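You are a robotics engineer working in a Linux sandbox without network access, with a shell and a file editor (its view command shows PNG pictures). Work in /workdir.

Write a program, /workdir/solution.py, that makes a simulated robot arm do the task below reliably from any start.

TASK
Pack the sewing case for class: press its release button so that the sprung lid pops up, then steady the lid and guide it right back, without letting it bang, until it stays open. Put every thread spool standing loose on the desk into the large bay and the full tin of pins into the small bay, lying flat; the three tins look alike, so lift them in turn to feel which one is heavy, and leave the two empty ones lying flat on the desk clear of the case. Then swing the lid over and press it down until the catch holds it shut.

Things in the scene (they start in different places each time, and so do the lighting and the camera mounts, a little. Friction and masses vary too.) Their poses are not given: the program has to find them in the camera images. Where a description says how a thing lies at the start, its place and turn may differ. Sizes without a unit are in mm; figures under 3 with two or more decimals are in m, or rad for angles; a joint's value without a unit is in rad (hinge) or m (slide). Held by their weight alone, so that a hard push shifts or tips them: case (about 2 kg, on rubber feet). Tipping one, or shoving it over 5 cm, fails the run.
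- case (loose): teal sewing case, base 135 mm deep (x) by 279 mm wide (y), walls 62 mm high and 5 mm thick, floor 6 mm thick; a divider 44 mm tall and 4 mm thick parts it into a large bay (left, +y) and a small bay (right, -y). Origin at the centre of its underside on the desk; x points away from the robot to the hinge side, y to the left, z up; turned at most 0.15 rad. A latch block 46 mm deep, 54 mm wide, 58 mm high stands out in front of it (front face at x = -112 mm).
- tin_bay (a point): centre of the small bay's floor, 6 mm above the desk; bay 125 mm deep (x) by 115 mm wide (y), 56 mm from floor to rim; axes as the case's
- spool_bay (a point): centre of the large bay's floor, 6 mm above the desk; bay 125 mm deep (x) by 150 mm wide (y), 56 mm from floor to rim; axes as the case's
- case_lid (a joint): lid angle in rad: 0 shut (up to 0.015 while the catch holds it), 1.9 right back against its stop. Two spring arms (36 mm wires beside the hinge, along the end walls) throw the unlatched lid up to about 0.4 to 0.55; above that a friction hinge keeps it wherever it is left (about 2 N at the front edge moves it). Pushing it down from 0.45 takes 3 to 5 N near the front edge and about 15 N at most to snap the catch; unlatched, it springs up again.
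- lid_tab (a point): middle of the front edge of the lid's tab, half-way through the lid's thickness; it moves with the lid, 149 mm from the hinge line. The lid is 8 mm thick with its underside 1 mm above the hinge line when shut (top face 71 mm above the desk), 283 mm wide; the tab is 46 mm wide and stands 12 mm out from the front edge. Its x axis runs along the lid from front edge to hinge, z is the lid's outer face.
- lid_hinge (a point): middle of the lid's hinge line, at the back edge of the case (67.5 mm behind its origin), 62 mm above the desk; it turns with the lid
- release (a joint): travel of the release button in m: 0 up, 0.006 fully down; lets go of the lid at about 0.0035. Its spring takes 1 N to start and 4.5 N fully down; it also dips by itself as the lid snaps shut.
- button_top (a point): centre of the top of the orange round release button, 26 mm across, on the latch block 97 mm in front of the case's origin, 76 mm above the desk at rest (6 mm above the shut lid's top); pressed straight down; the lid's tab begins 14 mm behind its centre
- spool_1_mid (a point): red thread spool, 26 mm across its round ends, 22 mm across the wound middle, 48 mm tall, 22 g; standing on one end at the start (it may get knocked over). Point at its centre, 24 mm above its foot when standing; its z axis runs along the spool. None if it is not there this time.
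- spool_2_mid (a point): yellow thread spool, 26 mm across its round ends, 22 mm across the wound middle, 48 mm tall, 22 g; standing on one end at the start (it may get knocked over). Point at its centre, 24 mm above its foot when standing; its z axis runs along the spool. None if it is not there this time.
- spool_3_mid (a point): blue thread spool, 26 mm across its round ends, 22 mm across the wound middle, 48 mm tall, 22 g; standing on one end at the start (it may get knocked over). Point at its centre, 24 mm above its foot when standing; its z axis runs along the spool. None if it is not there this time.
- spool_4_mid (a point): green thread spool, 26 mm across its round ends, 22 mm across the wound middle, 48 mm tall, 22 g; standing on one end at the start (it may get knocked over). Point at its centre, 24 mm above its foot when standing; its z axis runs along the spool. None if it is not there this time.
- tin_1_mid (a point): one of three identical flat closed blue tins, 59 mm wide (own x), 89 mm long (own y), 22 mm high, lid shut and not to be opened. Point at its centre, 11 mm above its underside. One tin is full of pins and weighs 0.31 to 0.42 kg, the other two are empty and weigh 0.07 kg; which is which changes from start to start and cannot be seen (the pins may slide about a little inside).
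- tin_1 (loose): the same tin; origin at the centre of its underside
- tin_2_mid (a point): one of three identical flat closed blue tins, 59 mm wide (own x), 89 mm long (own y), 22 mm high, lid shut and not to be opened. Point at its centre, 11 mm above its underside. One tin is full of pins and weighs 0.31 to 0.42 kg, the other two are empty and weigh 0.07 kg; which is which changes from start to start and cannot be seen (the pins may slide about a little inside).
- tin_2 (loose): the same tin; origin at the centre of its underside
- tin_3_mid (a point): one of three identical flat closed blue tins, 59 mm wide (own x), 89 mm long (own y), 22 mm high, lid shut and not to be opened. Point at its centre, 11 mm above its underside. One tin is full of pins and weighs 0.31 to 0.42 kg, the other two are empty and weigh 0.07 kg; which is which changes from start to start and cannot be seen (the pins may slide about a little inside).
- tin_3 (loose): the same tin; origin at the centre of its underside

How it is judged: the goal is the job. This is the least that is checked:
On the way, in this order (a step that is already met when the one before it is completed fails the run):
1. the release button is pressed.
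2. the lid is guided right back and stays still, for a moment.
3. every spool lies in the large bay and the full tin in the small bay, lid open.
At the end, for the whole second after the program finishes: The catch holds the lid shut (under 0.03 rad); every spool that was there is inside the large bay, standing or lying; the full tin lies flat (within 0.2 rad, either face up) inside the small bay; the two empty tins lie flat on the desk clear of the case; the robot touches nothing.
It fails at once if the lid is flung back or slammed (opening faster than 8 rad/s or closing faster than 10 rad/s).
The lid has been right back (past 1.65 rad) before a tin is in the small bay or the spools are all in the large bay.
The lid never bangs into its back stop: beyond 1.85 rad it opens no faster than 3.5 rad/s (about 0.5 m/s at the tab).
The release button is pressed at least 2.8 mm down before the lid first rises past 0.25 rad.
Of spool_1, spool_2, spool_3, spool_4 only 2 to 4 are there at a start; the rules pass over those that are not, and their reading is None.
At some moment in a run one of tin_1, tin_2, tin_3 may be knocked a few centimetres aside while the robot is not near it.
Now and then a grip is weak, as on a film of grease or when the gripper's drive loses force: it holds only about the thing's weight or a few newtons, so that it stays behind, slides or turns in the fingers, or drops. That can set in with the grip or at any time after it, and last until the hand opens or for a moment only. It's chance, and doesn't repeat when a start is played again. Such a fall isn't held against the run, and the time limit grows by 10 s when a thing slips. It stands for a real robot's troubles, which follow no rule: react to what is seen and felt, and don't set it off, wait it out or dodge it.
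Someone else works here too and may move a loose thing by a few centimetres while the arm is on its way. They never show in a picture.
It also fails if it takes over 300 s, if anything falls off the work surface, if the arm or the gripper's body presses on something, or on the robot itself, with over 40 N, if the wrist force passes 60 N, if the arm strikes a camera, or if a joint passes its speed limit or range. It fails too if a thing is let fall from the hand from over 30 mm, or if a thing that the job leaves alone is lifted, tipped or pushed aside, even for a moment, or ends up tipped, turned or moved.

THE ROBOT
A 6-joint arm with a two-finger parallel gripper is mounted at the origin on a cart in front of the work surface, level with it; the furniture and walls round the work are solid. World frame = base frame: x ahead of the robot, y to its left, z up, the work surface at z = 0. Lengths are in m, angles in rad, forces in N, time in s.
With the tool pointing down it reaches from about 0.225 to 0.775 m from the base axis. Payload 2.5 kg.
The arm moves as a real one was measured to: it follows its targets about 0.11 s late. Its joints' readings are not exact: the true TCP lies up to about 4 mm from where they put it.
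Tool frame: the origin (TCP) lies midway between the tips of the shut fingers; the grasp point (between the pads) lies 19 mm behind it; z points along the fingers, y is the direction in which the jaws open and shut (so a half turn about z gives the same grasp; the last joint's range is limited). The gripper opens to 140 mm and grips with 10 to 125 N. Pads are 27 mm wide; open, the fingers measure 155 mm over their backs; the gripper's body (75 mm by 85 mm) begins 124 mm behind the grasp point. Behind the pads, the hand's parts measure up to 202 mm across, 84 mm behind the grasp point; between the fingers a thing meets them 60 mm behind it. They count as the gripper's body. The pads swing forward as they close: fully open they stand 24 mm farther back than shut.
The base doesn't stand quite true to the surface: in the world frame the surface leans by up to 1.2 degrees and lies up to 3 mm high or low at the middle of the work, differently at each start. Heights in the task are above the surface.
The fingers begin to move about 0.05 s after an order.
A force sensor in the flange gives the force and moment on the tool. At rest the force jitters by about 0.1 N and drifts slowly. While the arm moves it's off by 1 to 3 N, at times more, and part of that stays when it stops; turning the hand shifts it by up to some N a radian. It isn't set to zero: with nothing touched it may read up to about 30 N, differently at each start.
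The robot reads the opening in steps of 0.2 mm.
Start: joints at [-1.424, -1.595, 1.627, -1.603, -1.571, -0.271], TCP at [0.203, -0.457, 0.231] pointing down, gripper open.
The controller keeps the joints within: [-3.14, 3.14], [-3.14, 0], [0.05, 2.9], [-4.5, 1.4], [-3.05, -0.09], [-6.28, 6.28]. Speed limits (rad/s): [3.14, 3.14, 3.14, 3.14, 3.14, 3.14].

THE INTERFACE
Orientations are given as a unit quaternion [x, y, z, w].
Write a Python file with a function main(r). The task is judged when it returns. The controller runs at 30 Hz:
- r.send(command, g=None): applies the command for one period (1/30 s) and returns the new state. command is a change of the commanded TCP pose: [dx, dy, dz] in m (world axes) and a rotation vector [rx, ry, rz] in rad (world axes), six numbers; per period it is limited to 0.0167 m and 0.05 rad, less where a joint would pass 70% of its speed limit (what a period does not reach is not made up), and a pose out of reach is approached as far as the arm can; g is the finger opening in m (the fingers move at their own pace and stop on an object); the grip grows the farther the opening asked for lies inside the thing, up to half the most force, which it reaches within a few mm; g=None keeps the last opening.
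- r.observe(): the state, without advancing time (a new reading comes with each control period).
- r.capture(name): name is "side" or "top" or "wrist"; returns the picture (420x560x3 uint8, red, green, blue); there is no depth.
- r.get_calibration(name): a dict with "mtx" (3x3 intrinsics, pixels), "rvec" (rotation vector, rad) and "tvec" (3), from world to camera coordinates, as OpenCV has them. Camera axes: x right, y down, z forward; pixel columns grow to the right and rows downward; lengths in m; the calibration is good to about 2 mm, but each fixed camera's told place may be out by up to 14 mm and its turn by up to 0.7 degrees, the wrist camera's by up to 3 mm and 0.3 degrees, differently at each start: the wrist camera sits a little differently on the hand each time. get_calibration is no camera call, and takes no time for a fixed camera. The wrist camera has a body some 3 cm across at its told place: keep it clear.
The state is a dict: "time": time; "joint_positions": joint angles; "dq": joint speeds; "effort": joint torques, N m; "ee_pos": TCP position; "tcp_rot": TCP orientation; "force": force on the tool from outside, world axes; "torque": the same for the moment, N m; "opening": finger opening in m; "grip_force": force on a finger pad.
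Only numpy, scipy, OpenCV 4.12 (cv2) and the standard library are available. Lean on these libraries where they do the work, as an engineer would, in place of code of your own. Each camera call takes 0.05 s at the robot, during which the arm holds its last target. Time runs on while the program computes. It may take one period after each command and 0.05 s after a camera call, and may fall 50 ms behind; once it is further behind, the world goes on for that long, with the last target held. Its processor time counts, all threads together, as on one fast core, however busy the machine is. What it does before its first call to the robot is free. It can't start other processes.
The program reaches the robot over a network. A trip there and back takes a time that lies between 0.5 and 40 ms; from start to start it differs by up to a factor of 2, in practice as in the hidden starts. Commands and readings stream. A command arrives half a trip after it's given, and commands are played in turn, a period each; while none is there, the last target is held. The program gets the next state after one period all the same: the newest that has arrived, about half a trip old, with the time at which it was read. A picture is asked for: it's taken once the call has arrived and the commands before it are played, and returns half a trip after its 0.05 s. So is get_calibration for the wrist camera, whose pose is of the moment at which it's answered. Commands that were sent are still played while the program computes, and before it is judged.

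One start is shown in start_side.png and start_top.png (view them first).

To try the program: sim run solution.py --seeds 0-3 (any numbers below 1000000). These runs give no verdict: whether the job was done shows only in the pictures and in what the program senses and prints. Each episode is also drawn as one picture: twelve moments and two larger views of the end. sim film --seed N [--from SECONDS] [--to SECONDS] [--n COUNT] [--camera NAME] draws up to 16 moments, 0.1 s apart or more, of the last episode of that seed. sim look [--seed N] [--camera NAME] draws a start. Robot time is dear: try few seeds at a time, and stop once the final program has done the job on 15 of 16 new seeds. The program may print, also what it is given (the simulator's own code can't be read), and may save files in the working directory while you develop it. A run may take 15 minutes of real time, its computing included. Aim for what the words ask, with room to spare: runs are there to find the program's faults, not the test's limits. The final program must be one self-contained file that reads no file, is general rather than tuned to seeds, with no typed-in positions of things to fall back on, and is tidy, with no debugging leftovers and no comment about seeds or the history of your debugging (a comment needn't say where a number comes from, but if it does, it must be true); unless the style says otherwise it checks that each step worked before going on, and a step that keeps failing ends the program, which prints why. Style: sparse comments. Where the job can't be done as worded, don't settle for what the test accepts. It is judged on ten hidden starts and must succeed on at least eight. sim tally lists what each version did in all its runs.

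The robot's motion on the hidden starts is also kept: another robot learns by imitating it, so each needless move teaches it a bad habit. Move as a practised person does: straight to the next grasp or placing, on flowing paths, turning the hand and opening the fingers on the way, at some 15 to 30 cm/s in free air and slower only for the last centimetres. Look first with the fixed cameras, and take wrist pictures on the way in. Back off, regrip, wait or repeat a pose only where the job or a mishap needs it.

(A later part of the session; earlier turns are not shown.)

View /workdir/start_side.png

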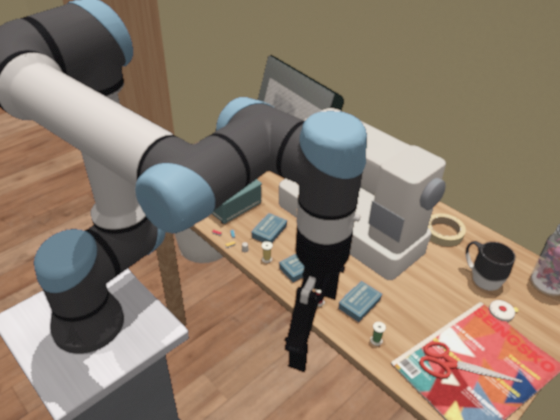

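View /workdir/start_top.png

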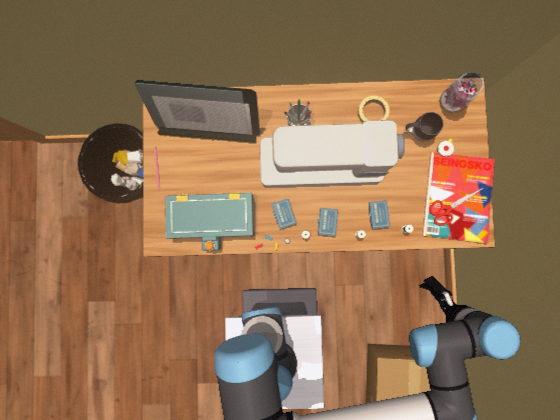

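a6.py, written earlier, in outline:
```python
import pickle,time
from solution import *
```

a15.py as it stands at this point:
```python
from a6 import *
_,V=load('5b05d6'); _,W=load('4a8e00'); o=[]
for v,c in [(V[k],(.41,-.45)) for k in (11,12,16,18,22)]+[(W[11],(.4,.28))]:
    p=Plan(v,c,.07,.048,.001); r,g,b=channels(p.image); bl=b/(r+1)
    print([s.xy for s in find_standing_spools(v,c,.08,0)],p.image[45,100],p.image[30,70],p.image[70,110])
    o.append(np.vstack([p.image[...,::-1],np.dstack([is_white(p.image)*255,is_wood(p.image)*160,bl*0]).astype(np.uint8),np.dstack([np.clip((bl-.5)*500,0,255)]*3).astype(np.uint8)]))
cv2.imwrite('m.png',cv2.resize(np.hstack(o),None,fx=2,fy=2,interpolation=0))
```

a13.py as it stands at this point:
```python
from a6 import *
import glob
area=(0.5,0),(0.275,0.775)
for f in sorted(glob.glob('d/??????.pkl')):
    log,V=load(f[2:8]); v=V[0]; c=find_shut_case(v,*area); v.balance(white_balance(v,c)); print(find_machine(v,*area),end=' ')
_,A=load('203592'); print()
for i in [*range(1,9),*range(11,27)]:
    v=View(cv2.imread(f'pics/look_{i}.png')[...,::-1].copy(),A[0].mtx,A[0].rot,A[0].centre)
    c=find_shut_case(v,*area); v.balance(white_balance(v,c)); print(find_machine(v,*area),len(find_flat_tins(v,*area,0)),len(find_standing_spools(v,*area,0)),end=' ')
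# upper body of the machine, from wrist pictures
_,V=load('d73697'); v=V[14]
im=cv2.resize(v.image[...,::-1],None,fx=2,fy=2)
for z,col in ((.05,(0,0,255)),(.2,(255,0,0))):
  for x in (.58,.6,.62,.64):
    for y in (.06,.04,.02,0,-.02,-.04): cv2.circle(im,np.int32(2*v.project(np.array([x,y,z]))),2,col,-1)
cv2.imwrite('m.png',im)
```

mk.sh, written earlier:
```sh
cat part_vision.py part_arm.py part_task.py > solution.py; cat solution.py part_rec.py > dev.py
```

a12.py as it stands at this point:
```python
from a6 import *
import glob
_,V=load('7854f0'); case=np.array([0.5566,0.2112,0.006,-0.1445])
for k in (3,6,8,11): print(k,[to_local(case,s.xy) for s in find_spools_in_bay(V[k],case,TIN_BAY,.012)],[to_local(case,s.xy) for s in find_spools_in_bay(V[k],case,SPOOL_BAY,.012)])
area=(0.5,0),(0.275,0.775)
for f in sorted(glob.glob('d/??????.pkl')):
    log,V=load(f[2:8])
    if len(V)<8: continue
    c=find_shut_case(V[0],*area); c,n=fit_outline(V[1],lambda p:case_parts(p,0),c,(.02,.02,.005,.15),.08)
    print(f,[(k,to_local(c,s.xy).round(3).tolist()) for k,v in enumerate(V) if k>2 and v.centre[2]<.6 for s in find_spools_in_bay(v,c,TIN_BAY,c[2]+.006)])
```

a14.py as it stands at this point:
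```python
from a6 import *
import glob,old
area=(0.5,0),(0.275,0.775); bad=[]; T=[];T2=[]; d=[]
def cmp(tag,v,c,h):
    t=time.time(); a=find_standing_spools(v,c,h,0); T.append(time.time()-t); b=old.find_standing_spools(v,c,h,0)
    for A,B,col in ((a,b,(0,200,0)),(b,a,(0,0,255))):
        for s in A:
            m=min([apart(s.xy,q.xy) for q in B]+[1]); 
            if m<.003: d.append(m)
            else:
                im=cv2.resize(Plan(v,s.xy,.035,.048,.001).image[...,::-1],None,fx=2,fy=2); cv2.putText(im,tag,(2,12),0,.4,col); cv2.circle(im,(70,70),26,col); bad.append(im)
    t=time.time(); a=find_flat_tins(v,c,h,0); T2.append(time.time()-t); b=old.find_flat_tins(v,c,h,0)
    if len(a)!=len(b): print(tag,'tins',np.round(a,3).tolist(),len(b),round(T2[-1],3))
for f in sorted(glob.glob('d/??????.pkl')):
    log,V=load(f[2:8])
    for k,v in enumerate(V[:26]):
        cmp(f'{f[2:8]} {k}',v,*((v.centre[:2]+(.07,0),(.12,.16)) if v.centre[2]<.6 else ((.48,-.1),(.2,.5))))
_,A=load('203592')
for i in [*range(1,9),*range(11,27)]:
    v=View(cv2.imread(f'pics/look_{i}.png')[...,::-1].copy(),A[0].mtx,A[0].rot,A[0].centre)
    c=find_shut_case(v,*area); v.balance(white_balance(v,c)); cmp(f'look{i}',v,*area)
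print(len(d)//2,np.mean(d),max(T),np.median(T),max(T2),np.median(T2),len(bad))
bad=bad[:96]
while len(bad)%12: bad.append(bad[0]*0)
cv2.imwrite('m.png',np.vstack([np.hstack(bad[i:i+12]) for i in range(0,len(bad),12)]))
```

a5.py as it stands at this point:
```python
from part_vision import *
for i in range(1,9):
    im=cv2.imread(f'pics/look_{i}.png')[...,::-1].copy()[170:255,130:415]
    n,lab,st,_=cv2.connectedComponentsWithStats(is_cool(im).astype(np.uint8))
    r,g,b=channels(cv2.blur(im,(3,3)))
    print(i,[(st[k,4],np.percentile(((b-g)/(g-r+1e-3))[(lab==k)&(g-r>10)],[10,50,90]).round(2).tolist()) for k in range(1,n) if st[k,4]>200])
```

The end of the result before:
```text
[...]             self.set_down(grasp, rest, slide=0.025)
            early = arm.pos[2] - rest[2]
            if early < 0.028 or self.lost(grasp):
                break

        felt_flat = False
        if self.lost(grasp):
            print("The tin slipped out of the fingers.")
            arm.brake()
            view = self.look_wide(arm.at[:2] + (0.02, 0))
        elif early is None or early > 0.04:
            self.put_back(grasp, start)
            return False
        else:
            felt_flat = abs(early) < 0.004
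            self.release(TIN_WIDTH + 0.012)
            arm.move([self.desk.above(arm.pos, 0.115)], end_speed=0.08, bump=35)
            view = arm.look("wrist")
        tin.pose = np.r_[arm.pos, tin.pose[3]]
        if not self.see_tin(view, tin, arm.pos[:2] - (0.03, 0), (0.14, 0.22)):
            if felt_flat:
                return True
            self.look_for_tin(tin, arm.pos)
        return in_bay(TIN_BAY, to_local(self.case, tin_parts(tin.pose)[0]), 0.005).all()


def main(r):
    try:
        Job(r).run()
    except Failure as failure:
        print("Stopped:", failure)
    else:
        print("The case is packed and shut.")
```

```bash
cd /workdir; sed -n '/^def find_standing_spools/,/^def find_spools_in_bay/p' old.py; sed -n '/^def is_white/,/^def threads/p' old.py; cat part_rec.py; cat show.py; ls d
```

View /workdir/m.png

```text
def find_standing_spools(view, centre, half, z):
    """Spools that stand on the desk at height z, known by their white top ends with a hole."""
    plan = Plan(view, centre, half, z + SPOOL_HEIGHT, 0.001)
    white = morph(is_white(plan.image), cv2.MORPH_CLOSE, 1)
    found = []
    for contour in contours(white):
        if not 330 < cv2.contourArea(contour) < 1600:
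            continue
        col, row, w, h = cv2.boundingRect(contour)
        blob = np.zeros((h + 2, w + 2), np.uint8)
        cv2.drawContours(blob, [contour], -1, 1, -1, offset=(1 - col, 1 - row))
        depth = cv2.distanceTransform(blob, cv2.DIST_L2, cv2.DIST_MASK_PRECISE)
        xy = plan.xy(np.argwhere(depth > depth.max() - 1.5).mean(0)[::-1] + (col - 1, row - 1))
        hole, face = (plan.around(xy, 0, (r, r))[..., 1] for r in (0.002, 0.0065))
        filled = white[row:row + h, col:col + w].sum() / blob.sum()
        if (10.8 < depth.max() < 17 and filled > 0.65 and hole.min() < 0.95 * np.median(face)
                and is_wood(plan.around(xy, 0, (0.02, 0.02))).mean() > 0.45):
            found.append(Spool(xy, None))
    return found


def find_spools_in_bay(view, case, bay, z):
def is_white(image):
    r, g, b = channels(image)
    blueness = b / (r + 1)
    desk = is_wood(image[::4, ::4])
    limit = 0.45 + 0.52 * np.median(blueness[::4, ::4][desk]) if desk.any() else 0.76
    return (blueness > limit) & (r > 0.87 * g) & (r > 0.78 * b) & (g > 65)


def threads(image):

DROPS = []
FAULTS = []


_main = main
def main(r):
    import pickle, traceback, hashlib
    np.set_printoptions(precision=4, suppress=True, linewidth=170)
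    log, views = [], []
    inj = dict(left=0, g=0, drops=list(DROPS))
    run = Job.run
    def rrun(self): inj["job"] = self; Job.run = run; run(self)
    Job.run = rrun
    step, look = Arm.step, Arm.look
    def rstep(self, pos, yaw, opening=None):
        if opening is not None: inj["g"] = opening
        if inj["left"] == 0 and inj["drops"] and self.state["grip_force"] > 40 and pos[2] > 0.012:
            kind, lim, n = inj["drops"][0]
            loc = to_local(inj["job"].case, self.at)[1]
            hit = {"y": loc > lim and pos[2] > .06, "z": pos[2] > lim and loc < -.15}[kind[1]]
            if hit and (kind[0] == "t") == (self.state["opening"] > 0.05):
                print("  %.1f INJECT" % self.state["time"], inj["drops"].pop(0)); inj["left"] = n + 1; inj["w"] = self.state["opening"] + (0.012 if n < 9 else 0.0037)
        if FAULTS and "job" in inj:
            j = inj["job"]; lo = j.desk.z(pos) + FAULTS[0][1]
            import inspect
            names = [f.function for f in inspect.stack(0)[:6]]
            if FAULTS[0][0] in names:
                if pos[2] < lo: inj["hit"] = True; pos = np.r_[pos[:2], lo]
            elif inj.pop("hit", 0) or 0: print("  FAULT done", FAULTS.pop(0))
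            if inj.get("hit") and pos[2] > lo + .03: inj.pop("hit"); print("  FAULT done", FAULTS.pop(0))
        if inj["left"]:
            inj["left"] -= 1; opening = inj["w"] if inj["left"] else inj["g"]
        step(self, pos, yaw, opening); log.append((self.pos, yaw, opening, self.state))
    def rlook(self, name):
        v = look(self, name); views.append((name, self.state["time"], v.image, v.mtx, v.rot, v.centre)); return v
    Arm.step, Arm.look = rstep, rlook
    def trace(name):
        f = getattr(Job, name)
        def g(self, *a, **k):
            c0 = self.case; t = self.arm.state["time"]; out = f(self, *a, **k)
            if name in LOUD or out is False or out is None and name in ("lift_tin", "approach_tin"):
                print("  %.1f-%.1f %s -> %s" % (t, self.arm.state["time"], name, out if not isinstance(out, View) else ""))
            if name in ("set_down",): print("  %.1f set_down early %.1f" % (self.arm.state["time"], 1e3 * (self.arm.pos[2] - a[1][2])), out)
            if name == "track_case" and apart(c0, self.case) > 0.003: print("  %.1f case moved %.1f" % (t, apart(c0, self.case) * 1e3))
            if name == "reach_down" and (a[0].room < 0.006 or abs(a[0].yaw) > 0.35): print("  %.1f" % t, a[0])
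            if name in ("open_case", "shut_case"): print("  lid", self.lid, self.case, self.desk.plane)
            if name == "survey" and len(self.spools) != self.unpacked: print("  %.1f survey" % t, self.unpacked, self.spools)
            return out
        setattr(Job, name, g)
    LOUD = "look_wide step_aside put_back back_off recover_spool recount".split()
    if not hasattr(Job, "traced"):
        Job.traced = 1
        for n in LOUD + "survey open_case shut_case track_case set_down press_button reach_down close_on stow_spool lift_tin approach_tin carry_tin see_tin".split(): trace(n)
    key = __import__("os").urandom(3).hex()
    print("key", key)
    try:
        _main(r)
    except Exception:
        print(traceback.format_exc())
    finally:
        weak = [l[3]["time"] for a, l in zip(log, log[1:]) if a[3]["grip_force"] > 40 and l[3]["grip_force"] <= 40 and (l[2] is None and not any(m[2] is not None and m[2] > m[3]["opening"] for m in log if 0 <= l[3]["time"] - m[3]["time"] < .3))]
        print("grip fell at", np.round(weak, 1))
        Arm.step, Arm.look = step, look
        pickle.dump((log, views), open("d/%s.pkl" % key, "wb"))
import sys,pickle,cv2,numpy as np
log,views=pickle.load(open(f'd/{sys.argv[1]}.pkl','rb'))
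t0,t1=(float(sys.argv[2]),float(sys.argv[3])) if len(sys.argv)>3 else (0,999)
ims=[]
for i,v in enumerate(views):
    if t0<=v[1]<=t1 and (len(sys.argv)<5 or v[0] in sys.argv[4]):
        im=v[2][...,::-1].copy(); cv2.putText(im,f'{i} {v[0]} {v[1]:.1f}',(5,20),0,.6,(255,255,255),2); ims.append(im)
while len(ims)%3: ims.append(ims[0]*0)
cv2.imwrite('m.png',np.vstack([np.hstack(ims[i:i+3]) for i in range(0,len(ims),3)]))
09eb8e.pkl
0e5587.pkl
0ed593.pkl
203592.pkl
464177.pkl
4a8e00.pkl
5b05d6.pkl
629142.pkl
7854f0.pkl
958193.pkl
bbd74b.pkl
d1c418.pkl
d73697.pkl
e0386e.pkl
f187fa.pkl
f6c953.pkl
p0.pkl
p1.pkl
```

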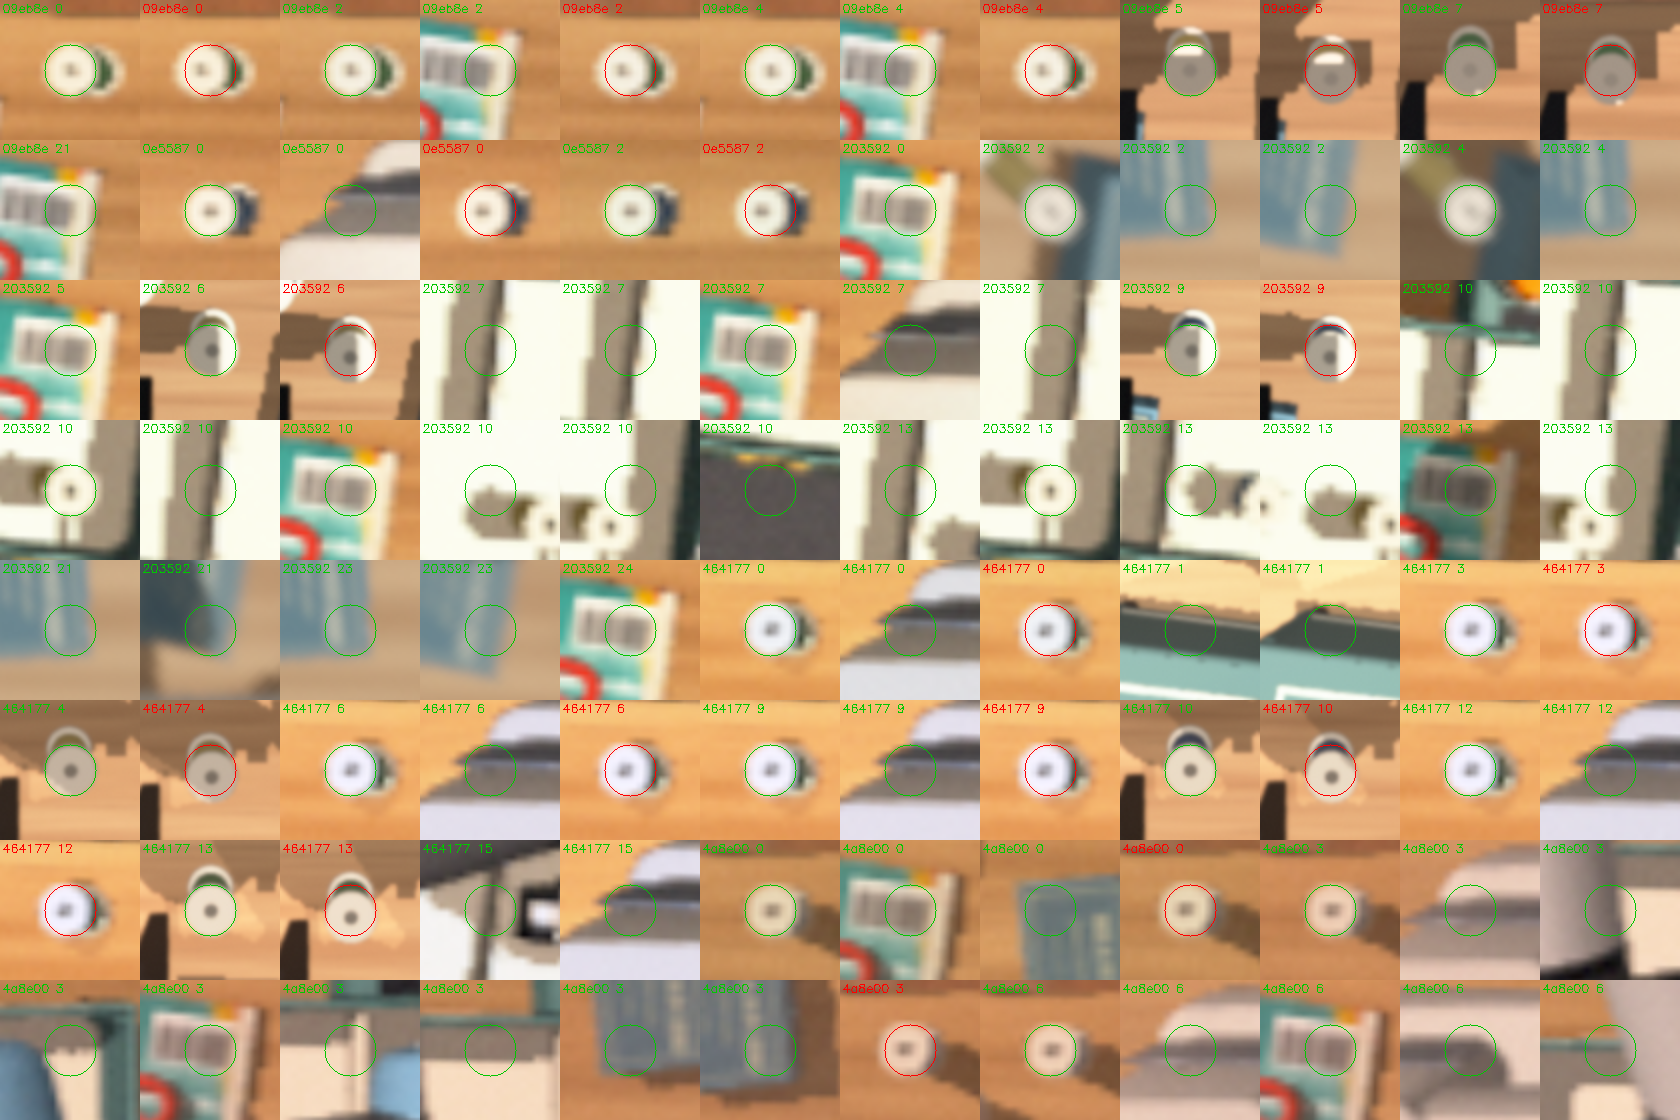

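```bash
cd /workdir; python3 - <<'E'
s=open('part_vision.py').read()
a=s.index("    found = []\n    for xy in plan.points(holes)"); b=s.index("def find_spools_in_bay")
s=s[:a]+'''    found = []
    for xy in plan.points(holes)[np.argsort(-depth[holes])]:
        rings = [xy + radius * circle for radius in (0.0065, 0.0095, 0.0165)]
        inner, outer, beyond = (np.log(plan.colours(ring)[0] + 8.0) for ring in rings)
        rimmed = np.abs(beyond - outer).max(1) > 0.13 + np.abs(outer - inner).max(1)
        holed = plan.sample(green, rings[0]) > 1.03 * plan.sample(green, xy[None])
        DBG.append((xy, rimmed.mean(), holed.mean(), plan.sample(white, np.vstack(rings[:2])).mean(), is_wood(plan.colours(rings[2])).mean()))
        if (rimmed.mean() > 0.65 and holed.mean() > 0.7 and plan.sample(white, np.vstack(rings[:2])).mean() > 0.9
                and is_wood(plan.colours(rings[2])).mean() > 0.25 and all(apart(xy, s.xy) > 0.02 for s in found)):
            found.append(Spool(xy, None))
    return found

DBG=[]

'''+s[b:]
open('part_vision.py','w').write(s)
E
sh mk.sh
cat > a15.py <<'E'
from a6 import *
import glob,old,solution
area=(0.5,0),(0.275,0.775); pos=[]; neg=[]; T=[]
def cmp(tag,v,c,h):
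    DBG.clear(); t=time.time(); a=find_standing_spools(v,c,h,0); T.append(time.time()-t); b=old.find_standing_spools(v,c,h,0)
    for q in b:
        m=[d for d in DBG if apart(d[0],q.xy)<.007]
        pos.append((tag,v,m[0][0],m[0][1:]) if m else (tag,v,q.xy,(0,0,0,0)))
    for d in DBG:
        if all(apart(d[0],q.xy)>.02 for q in b) and d[3]>.85 and d[4]>.15 and d[2]>.6: neg.append((tag,v,d[0],d[1:]))
for f in sorted(glob.glob('d/??????.pkl')):
    log,V=load(f[2:8])
    for k,v in enumerate(V[:26]):
        if f[2:8]=='203592' and .6<v.centre[2] and np.linalg.norm(v.centre-V[0].centre)>.1: continue
        cmp(f'{f[2:8]} {k}',v,*((v.centre[:2]+(.07,0),(.12,.16)) if v.centre[2]<.6 else ((.48,-.1),(.2,.5))))
_,A=load('203592')
for i in [*range(1,9),*range(11,27)]:
    v=View(cv2.imread(f'pics/look_{i}.png')[...,::-1].copy(),A[0].mtx,A[0].rot,A[0].centre)
    c=find_shut_case(v,*area); v.balance(white_balance(v,c)); cmp(f'look{i}',v,*area)
print(len(pos),len(neg),max(T),np.median(T))
def tile(e):
    im=cv2.resize(Plan(e[1],e[2],.035,.048,.001).image[...,::-1],None,fx=2,fy=2); cv2.putText(im,e[0],(2,12),0,.4,(0,0,255)); cv2.putText(im,' '.join('%d'%(100*x) for x in e[3]),(2,135),0,.45,(255,0,0)); return im
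pos.sort(key=lambda e:min(e[3][0]-.65,e[3][1]-.7,(e[3][2]-.9)*3,e[3][3]-.25)); neg.sort(key=lambda e:-e[3][0])
bad=[tile(e) for e in pos[:24]+neg[:60]]
while len(bad)%12: bad.append(bad[0]*0)
cv2.imwrite('m.png',np.vstack([np.hstack(bad[i:i+12]) for i in range(0,len(bad),12)]))
E
python3 a15.py
```

View /workdir/m.png

```text
288 1017 0.036983489990234375 0.006424665451049805
```

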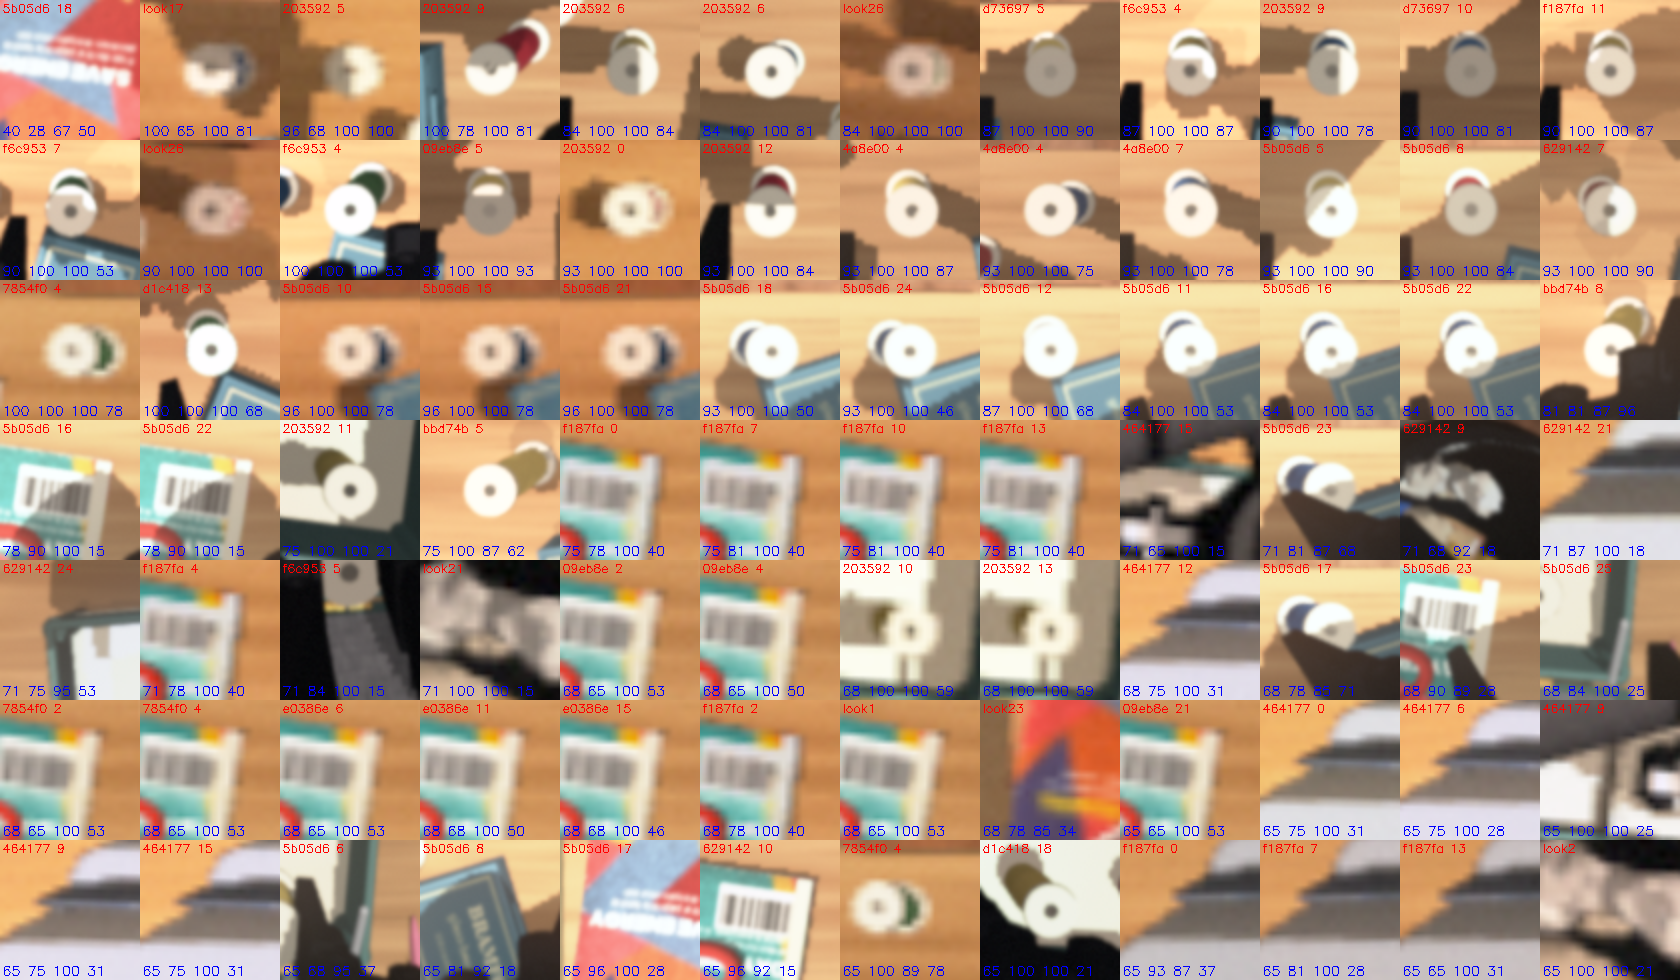

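```bash
cd /workdir; python3 - <<'E'
s=open('part_vision.py').read()
a=s.index("    found = []\n    for xy in plan.points(holes)"); b=s.index("def find_spools_in_bay")
s=s[:a]+'''    found = []
    for xy in plan.points(holes)[np.argsort(-depth[holes])]:
        rings = [xy + radius * circle for radius in (0.0065, 0.0095, 0.0165)]
        bare = is_wood(plan.colours(rings[2])).mean()
        if bare < 0.2 or plan.sample(white, np.vstack(rings[:2])).mean() < 0.85:
            continue
        inner, outer, beyond = (np.log(plan.colours(ring)[0] + 8.0) for ring in rings)
        rimmed = np.mean(np.abs(beyond - outer).max(1) > 0.13 + np.abs(outer - inner).max(1))
        holed = np.mean(plan.sample(green, rings[0]) > 1.03 * plan.sample(green, xy[None]))
        if 2 * rimmed + holed + bare > 2.95 and all(apart(xy, s.xy) > 0.02 for s in found):
            found.append(Spool(xy, None))
    return found


'''+s[b:]
open('part_vision.py','w').write(s)
E
sh mk.sh; sed -i 's/if m<.003/if m<.007/' a14.py; python3 a14.py; cp m.png m2.png; python3 a13.py
```

View /workdir/m2.png

```text
0e5587 2 tins [[0.473, -0.374, 0.0, -0.039], [0.499, -0.235, 0.0, -0.225], [0.496, -0.036, 0.0, -0.155], [0.492, 0.32, 0.0, -0.589], [0.47, 0.268, 0.0, -0.589]] 3 0.151
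203592 2 tins [[0.501, -0.373, 0.0, 0.095], [0.5, -0.214, 0.0, -0.098], [0.425, -0.544, 0.0, 1.241]] 4 0.059
203592 4 tins [[0.498, -0.214, 0.0, -0.172], [0.501, -0.373, 0.0, 0.102], [0.425, -0.544, 0.0, 1.241]] 4 0.052
203592 19 tins [[0.569, 0.118, 0.0, 1.473], [0.497, 0.128, 0.0, 1.473]] 0 0.086
464177 9 tins [[0.491, -0.378, 0.0, -0.103], [0.495, -0.23, 0.0, -0.003], [0.486, -0.064, 0.0, -0.253], [0.368, 0.352, 0.0, -1.567], [0.55, 0.378, 0.0, -0.041]] 6 0.068
464177 15 tins [[0.491, -0.378, 0.0, -0.1], [0.495, -0.23, 0.0, 0.005], [0.484, -0.064, 0.0, -0.341]] 4 0.071
464177 17 tins [[0.473, 0.188, 0.0, 1.473], [0.529, 0.18, 0.0, 1.473]] 0 0.094
4a8e00 12 tins [[0.484, -0.453, 0.0, 0.058], [0.502, -0.127, 0.0, 0.194], [0.5, -0.273, 0.0, -0.42]] 4 0.068
4a8e00 15 tins [[0.555, 0.191, 0.0, -1.571], [0.497, 0.191, 0.0, -1.571]] 0 0.094
5b05d6 7 tins [[0.469, -0.276, 0.0, -0.205], [0.495, -0.073, 0.0, 0.116], [0.506, -0.405, 0.0, 0.206], [0.425, 0.355, 0.0, -1.55]] 5 0.042
5b05d6 11 tins [[0.442, -0.41, 0.0, 0.345], [0.416, -0.557, 0.0, 1.322]] 1 0.002
5b05d6 18 tins [[0.436, -0.408, 0.0, 0.411], [0.417, -0.556, 0.0, 1.319]] 1 0.002
5b05d6 22 tins [[0.44, -0.409, 0.0, 0.292], [0.416, -0.557, 0.0, 1.334]] 1 0.002
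629142 19 tins [[0.417, -0.303, 0.0, 0.032], [0.417, -0.556, 0.0, 1.326]] 1 0.002
629142 21 tins [[0.487, -0.029, 0.0, 0.245], [0.496, -0.216, 0.0, -0.241], [0.415, -0.295, 0.0, 0.083]] 4 0.071
958193 9 tins [[0.43, -0.187, 0.0, -0.004], [0.468, -0.298, 0.0, -0.244], [0.497, -0.039, 0.0, 0.098]] 4 0.174
958193 14 tins [[0.556, 0.168, 0.0, -1.374], [0.496, 0.164, 0.0, -1.473]] 0 0.098
bbd74b 7 tins [[0.478, -0.278, 0.0, 0.137], [0.477, -0.114, 0.0, 0.278], [0.462, -0.433, 0.0, -0.022]] 4 0.177
bbd74b 18 tins [[0.616, 0.105, 0.0, -1.374], [0.558, 0.097, 0.0, -1.276]] 0 0.093
d1c418 12 tins [[0.489, -0.369, 0.0, -0.498], [0.488, -0.227, 0.0, 0.153], [0.491, -0.066, 0.0, -0.099]] 4 0.068
d1c418 15 tins [[0.487, -0.227, 0.0, 0.109], [0.491, -0.369, 0.0, -0.406], [0.489, -0.067, 0.0, -0.237]] 4 0.124
d1c418 17 tins [[0.556, 0.135, 0.0, 1.473], [0.484, 0.139, 0.0, 1.473]] 0 0.088
d73697 2 tins [[0.498, -0.235, 0.0, -0.201], [0.473, -0.373, 0.0, -0.047], [0.496, -0.036, 0.0, -0.162], [0.448, 0.312, 0.0, 1.276], [0.496, 0.282, 0.0, 1.276]] 3 0.154
d73697 9 tins [[0.474, -0.364, 0.0, 0.12], [0.499, -0.226, 0.0, -0.211], [0.496, -0.026, 0.0, -0.144], [0.422, 0.364, 0.0, -1.434]] 5 0.072
d73697 12 tins [[0.5, -0.225, 0.0, -0.201], [0.474, -0.365, 0.0, 0.044], [0.496, -0.026, 0.0, -0.16]] 4 0.178
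e0386e 19 tins [[0.542, 0.139, 0.0, 1.473], [0.614, 0.129, 0.0, 1.374]] 0 0.091
f187fa 7 tins [[0.499, -0.091, 0.0, 0.026], [0.5, -0.376, 0.0, -0.098], [0.526, -0.318, 0.0, 0.0]] 1 0.157
f187fa 10 tins [[0.5, -0.091, 0.0, 0.065], [0.5, -0.376, 0.0, -0.098], [0.526, -0.318, 0.0, 0.0]] 1 0.264
f187fa 13 tins [[0.5, -0.091, 0.0, 0.043], [0.5, -0.376, 0.0, -0.098], [0.526, -0.318, 0.0, 0.0], [0.312, 0.364, 0.0, -1.3]] 2 0.153
f6c953 12 tins [[0.492, -0.241, 0.0, -0.363], [0.444, -0.443, 0.0, -0.094], [0.488, -0.109, 0.0, -0.225]] 4 0.06
f6c953 16 tins [[0.575, 0.14, 0.0, -1.473], [0.633, 0.144, 0.0, -1.473]] 0 0.087
look7 tins [[0.498, -0.248, 0.0, 0.027], [0.498, -0.386, 0.0, -0.233], [0.509, -0.029, 0.0, -0.27], [0.407, -0.539, 0.0, 1.239]] 3 0.02
290 0.001905642761851995 0.0376589298248291 0.0039899349212646484 0.264415979385376 0.002525806427001953 18
[0.581 0.025] [0.577 0.013] [0.593 0.029] [0.589 0.029] [0.565 0.029] [0.573 0.009] [0.573 0.045] [0.593 0.029] [0.581 0.025] [0.577 0.017] [0.593 0.033] [0.561 0.033] [0.577 0.013] [0.581 0.025] [0.573 0.033] [0.577 0.021] 
[0.561 0.013] 3 2 [0.597 0.037] 3 3 [0.589 0.029] 3 3 [0.585 0.021] 3 2 [0.561 0.041] 3 4 [0.577 0.029] 3 3 [0.577 0.029] 4 4 [0.593 0.049] 3 3 [0.573 0.037] 3 3 [0.577 0.009] 3 4 [0.585 0.049] 3 3 [0.553 0.021] 3 3 [0.569 0.029] 3 4 [0.593 0.021] 3 3 [0.565 0.029] 3 2 [0.577 0.021] 5 2 [0.581 0.017] 3 4 [0.593 0.025] 3 4 [0.573 0.013] 3 2 [0.577 0.033] 3 3 [0.581 0.041] 3 3 [0.553 0.033] 3 3 [0.553 0.021] 3 4 [0.577 0.041] 3 4
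```

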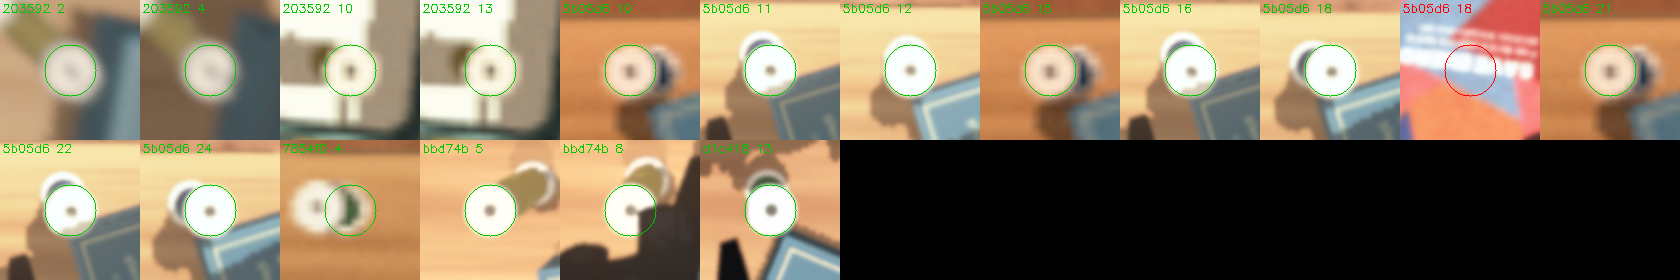

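```bash
cd /workdir; python3 - <<'E'
s=open('part_vision.py').read()
s=s.replace('''    found = []
    for xy in plan.points(holes)[np.argsort(-depth[holes])]:
''','''    scored, found = [], []
    for xy in plan.points(holes):
''').replace('''        if 2 * rimmed + holed + bare > 2.95 and all(apart(xy, s.xy) > 0.02 for s in found):
''','''        scored.append((2 * rimmed + holed + bare, xy))
    for score, xy in sorted(scored, key=lambda s: -s[0]):
        if score > 2.95 and all(apart(xy, s.xy) > 0.023 for s in found):
''')
open('part_vision.py','w').write(s)
E
sh mk.sh; python3 show.py f187fa 0 999 wrist; python3 - <<'E'
from a6 import *
log,V=load('f187fa')
for k,v in enumerate(V):
    if v.centre[2]<.6:
        t=time.time(); print(k,v.centre,find_flat_tins(v,np.array([.5,-.35]),.12,0),time.time()-t)
E
```

View /workdir/m.png

```text
1 [0.3244 0.2055 0.3698] [] 0.002216339111328125
3 [0.5104 0.1693 0.4058] [] 0.001013040542602539
5 [ 0.3381 -0.2429  0.3404] [array([ 0.4793, -0.3777,  0.    , -0.6161])] 0.0021753311157226562
6 [0.4308 0.3003 0.3321] [] 0.0009377002716064453
8 [ 0.3403 -0.3276  0.3339] [array([ 0.5165, -0.3202,  0.    ,  0.362 ])] 0.0016283988952636719
9 [0.4368 0.2368 0.3338] [] 0.0008695125579833984
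11 [ 0.3292 -0.4573  0.3323] [] 0.000997781753540039
12 [0.3777 0.2946 0.3337] [] 0.0008857250213623047
14 [ 0.4235 -0.1021  0.3139] [array([ 0.5317, -0.312 ,  0.    ,  0.3224])] 0.0018033981323242188
15 [ 0.427  -0.2708  0.3121] [] 0.06357574462890625
16 [ 0.4466 -0.2719  0.399 ] [] 0.06347918510437012
```

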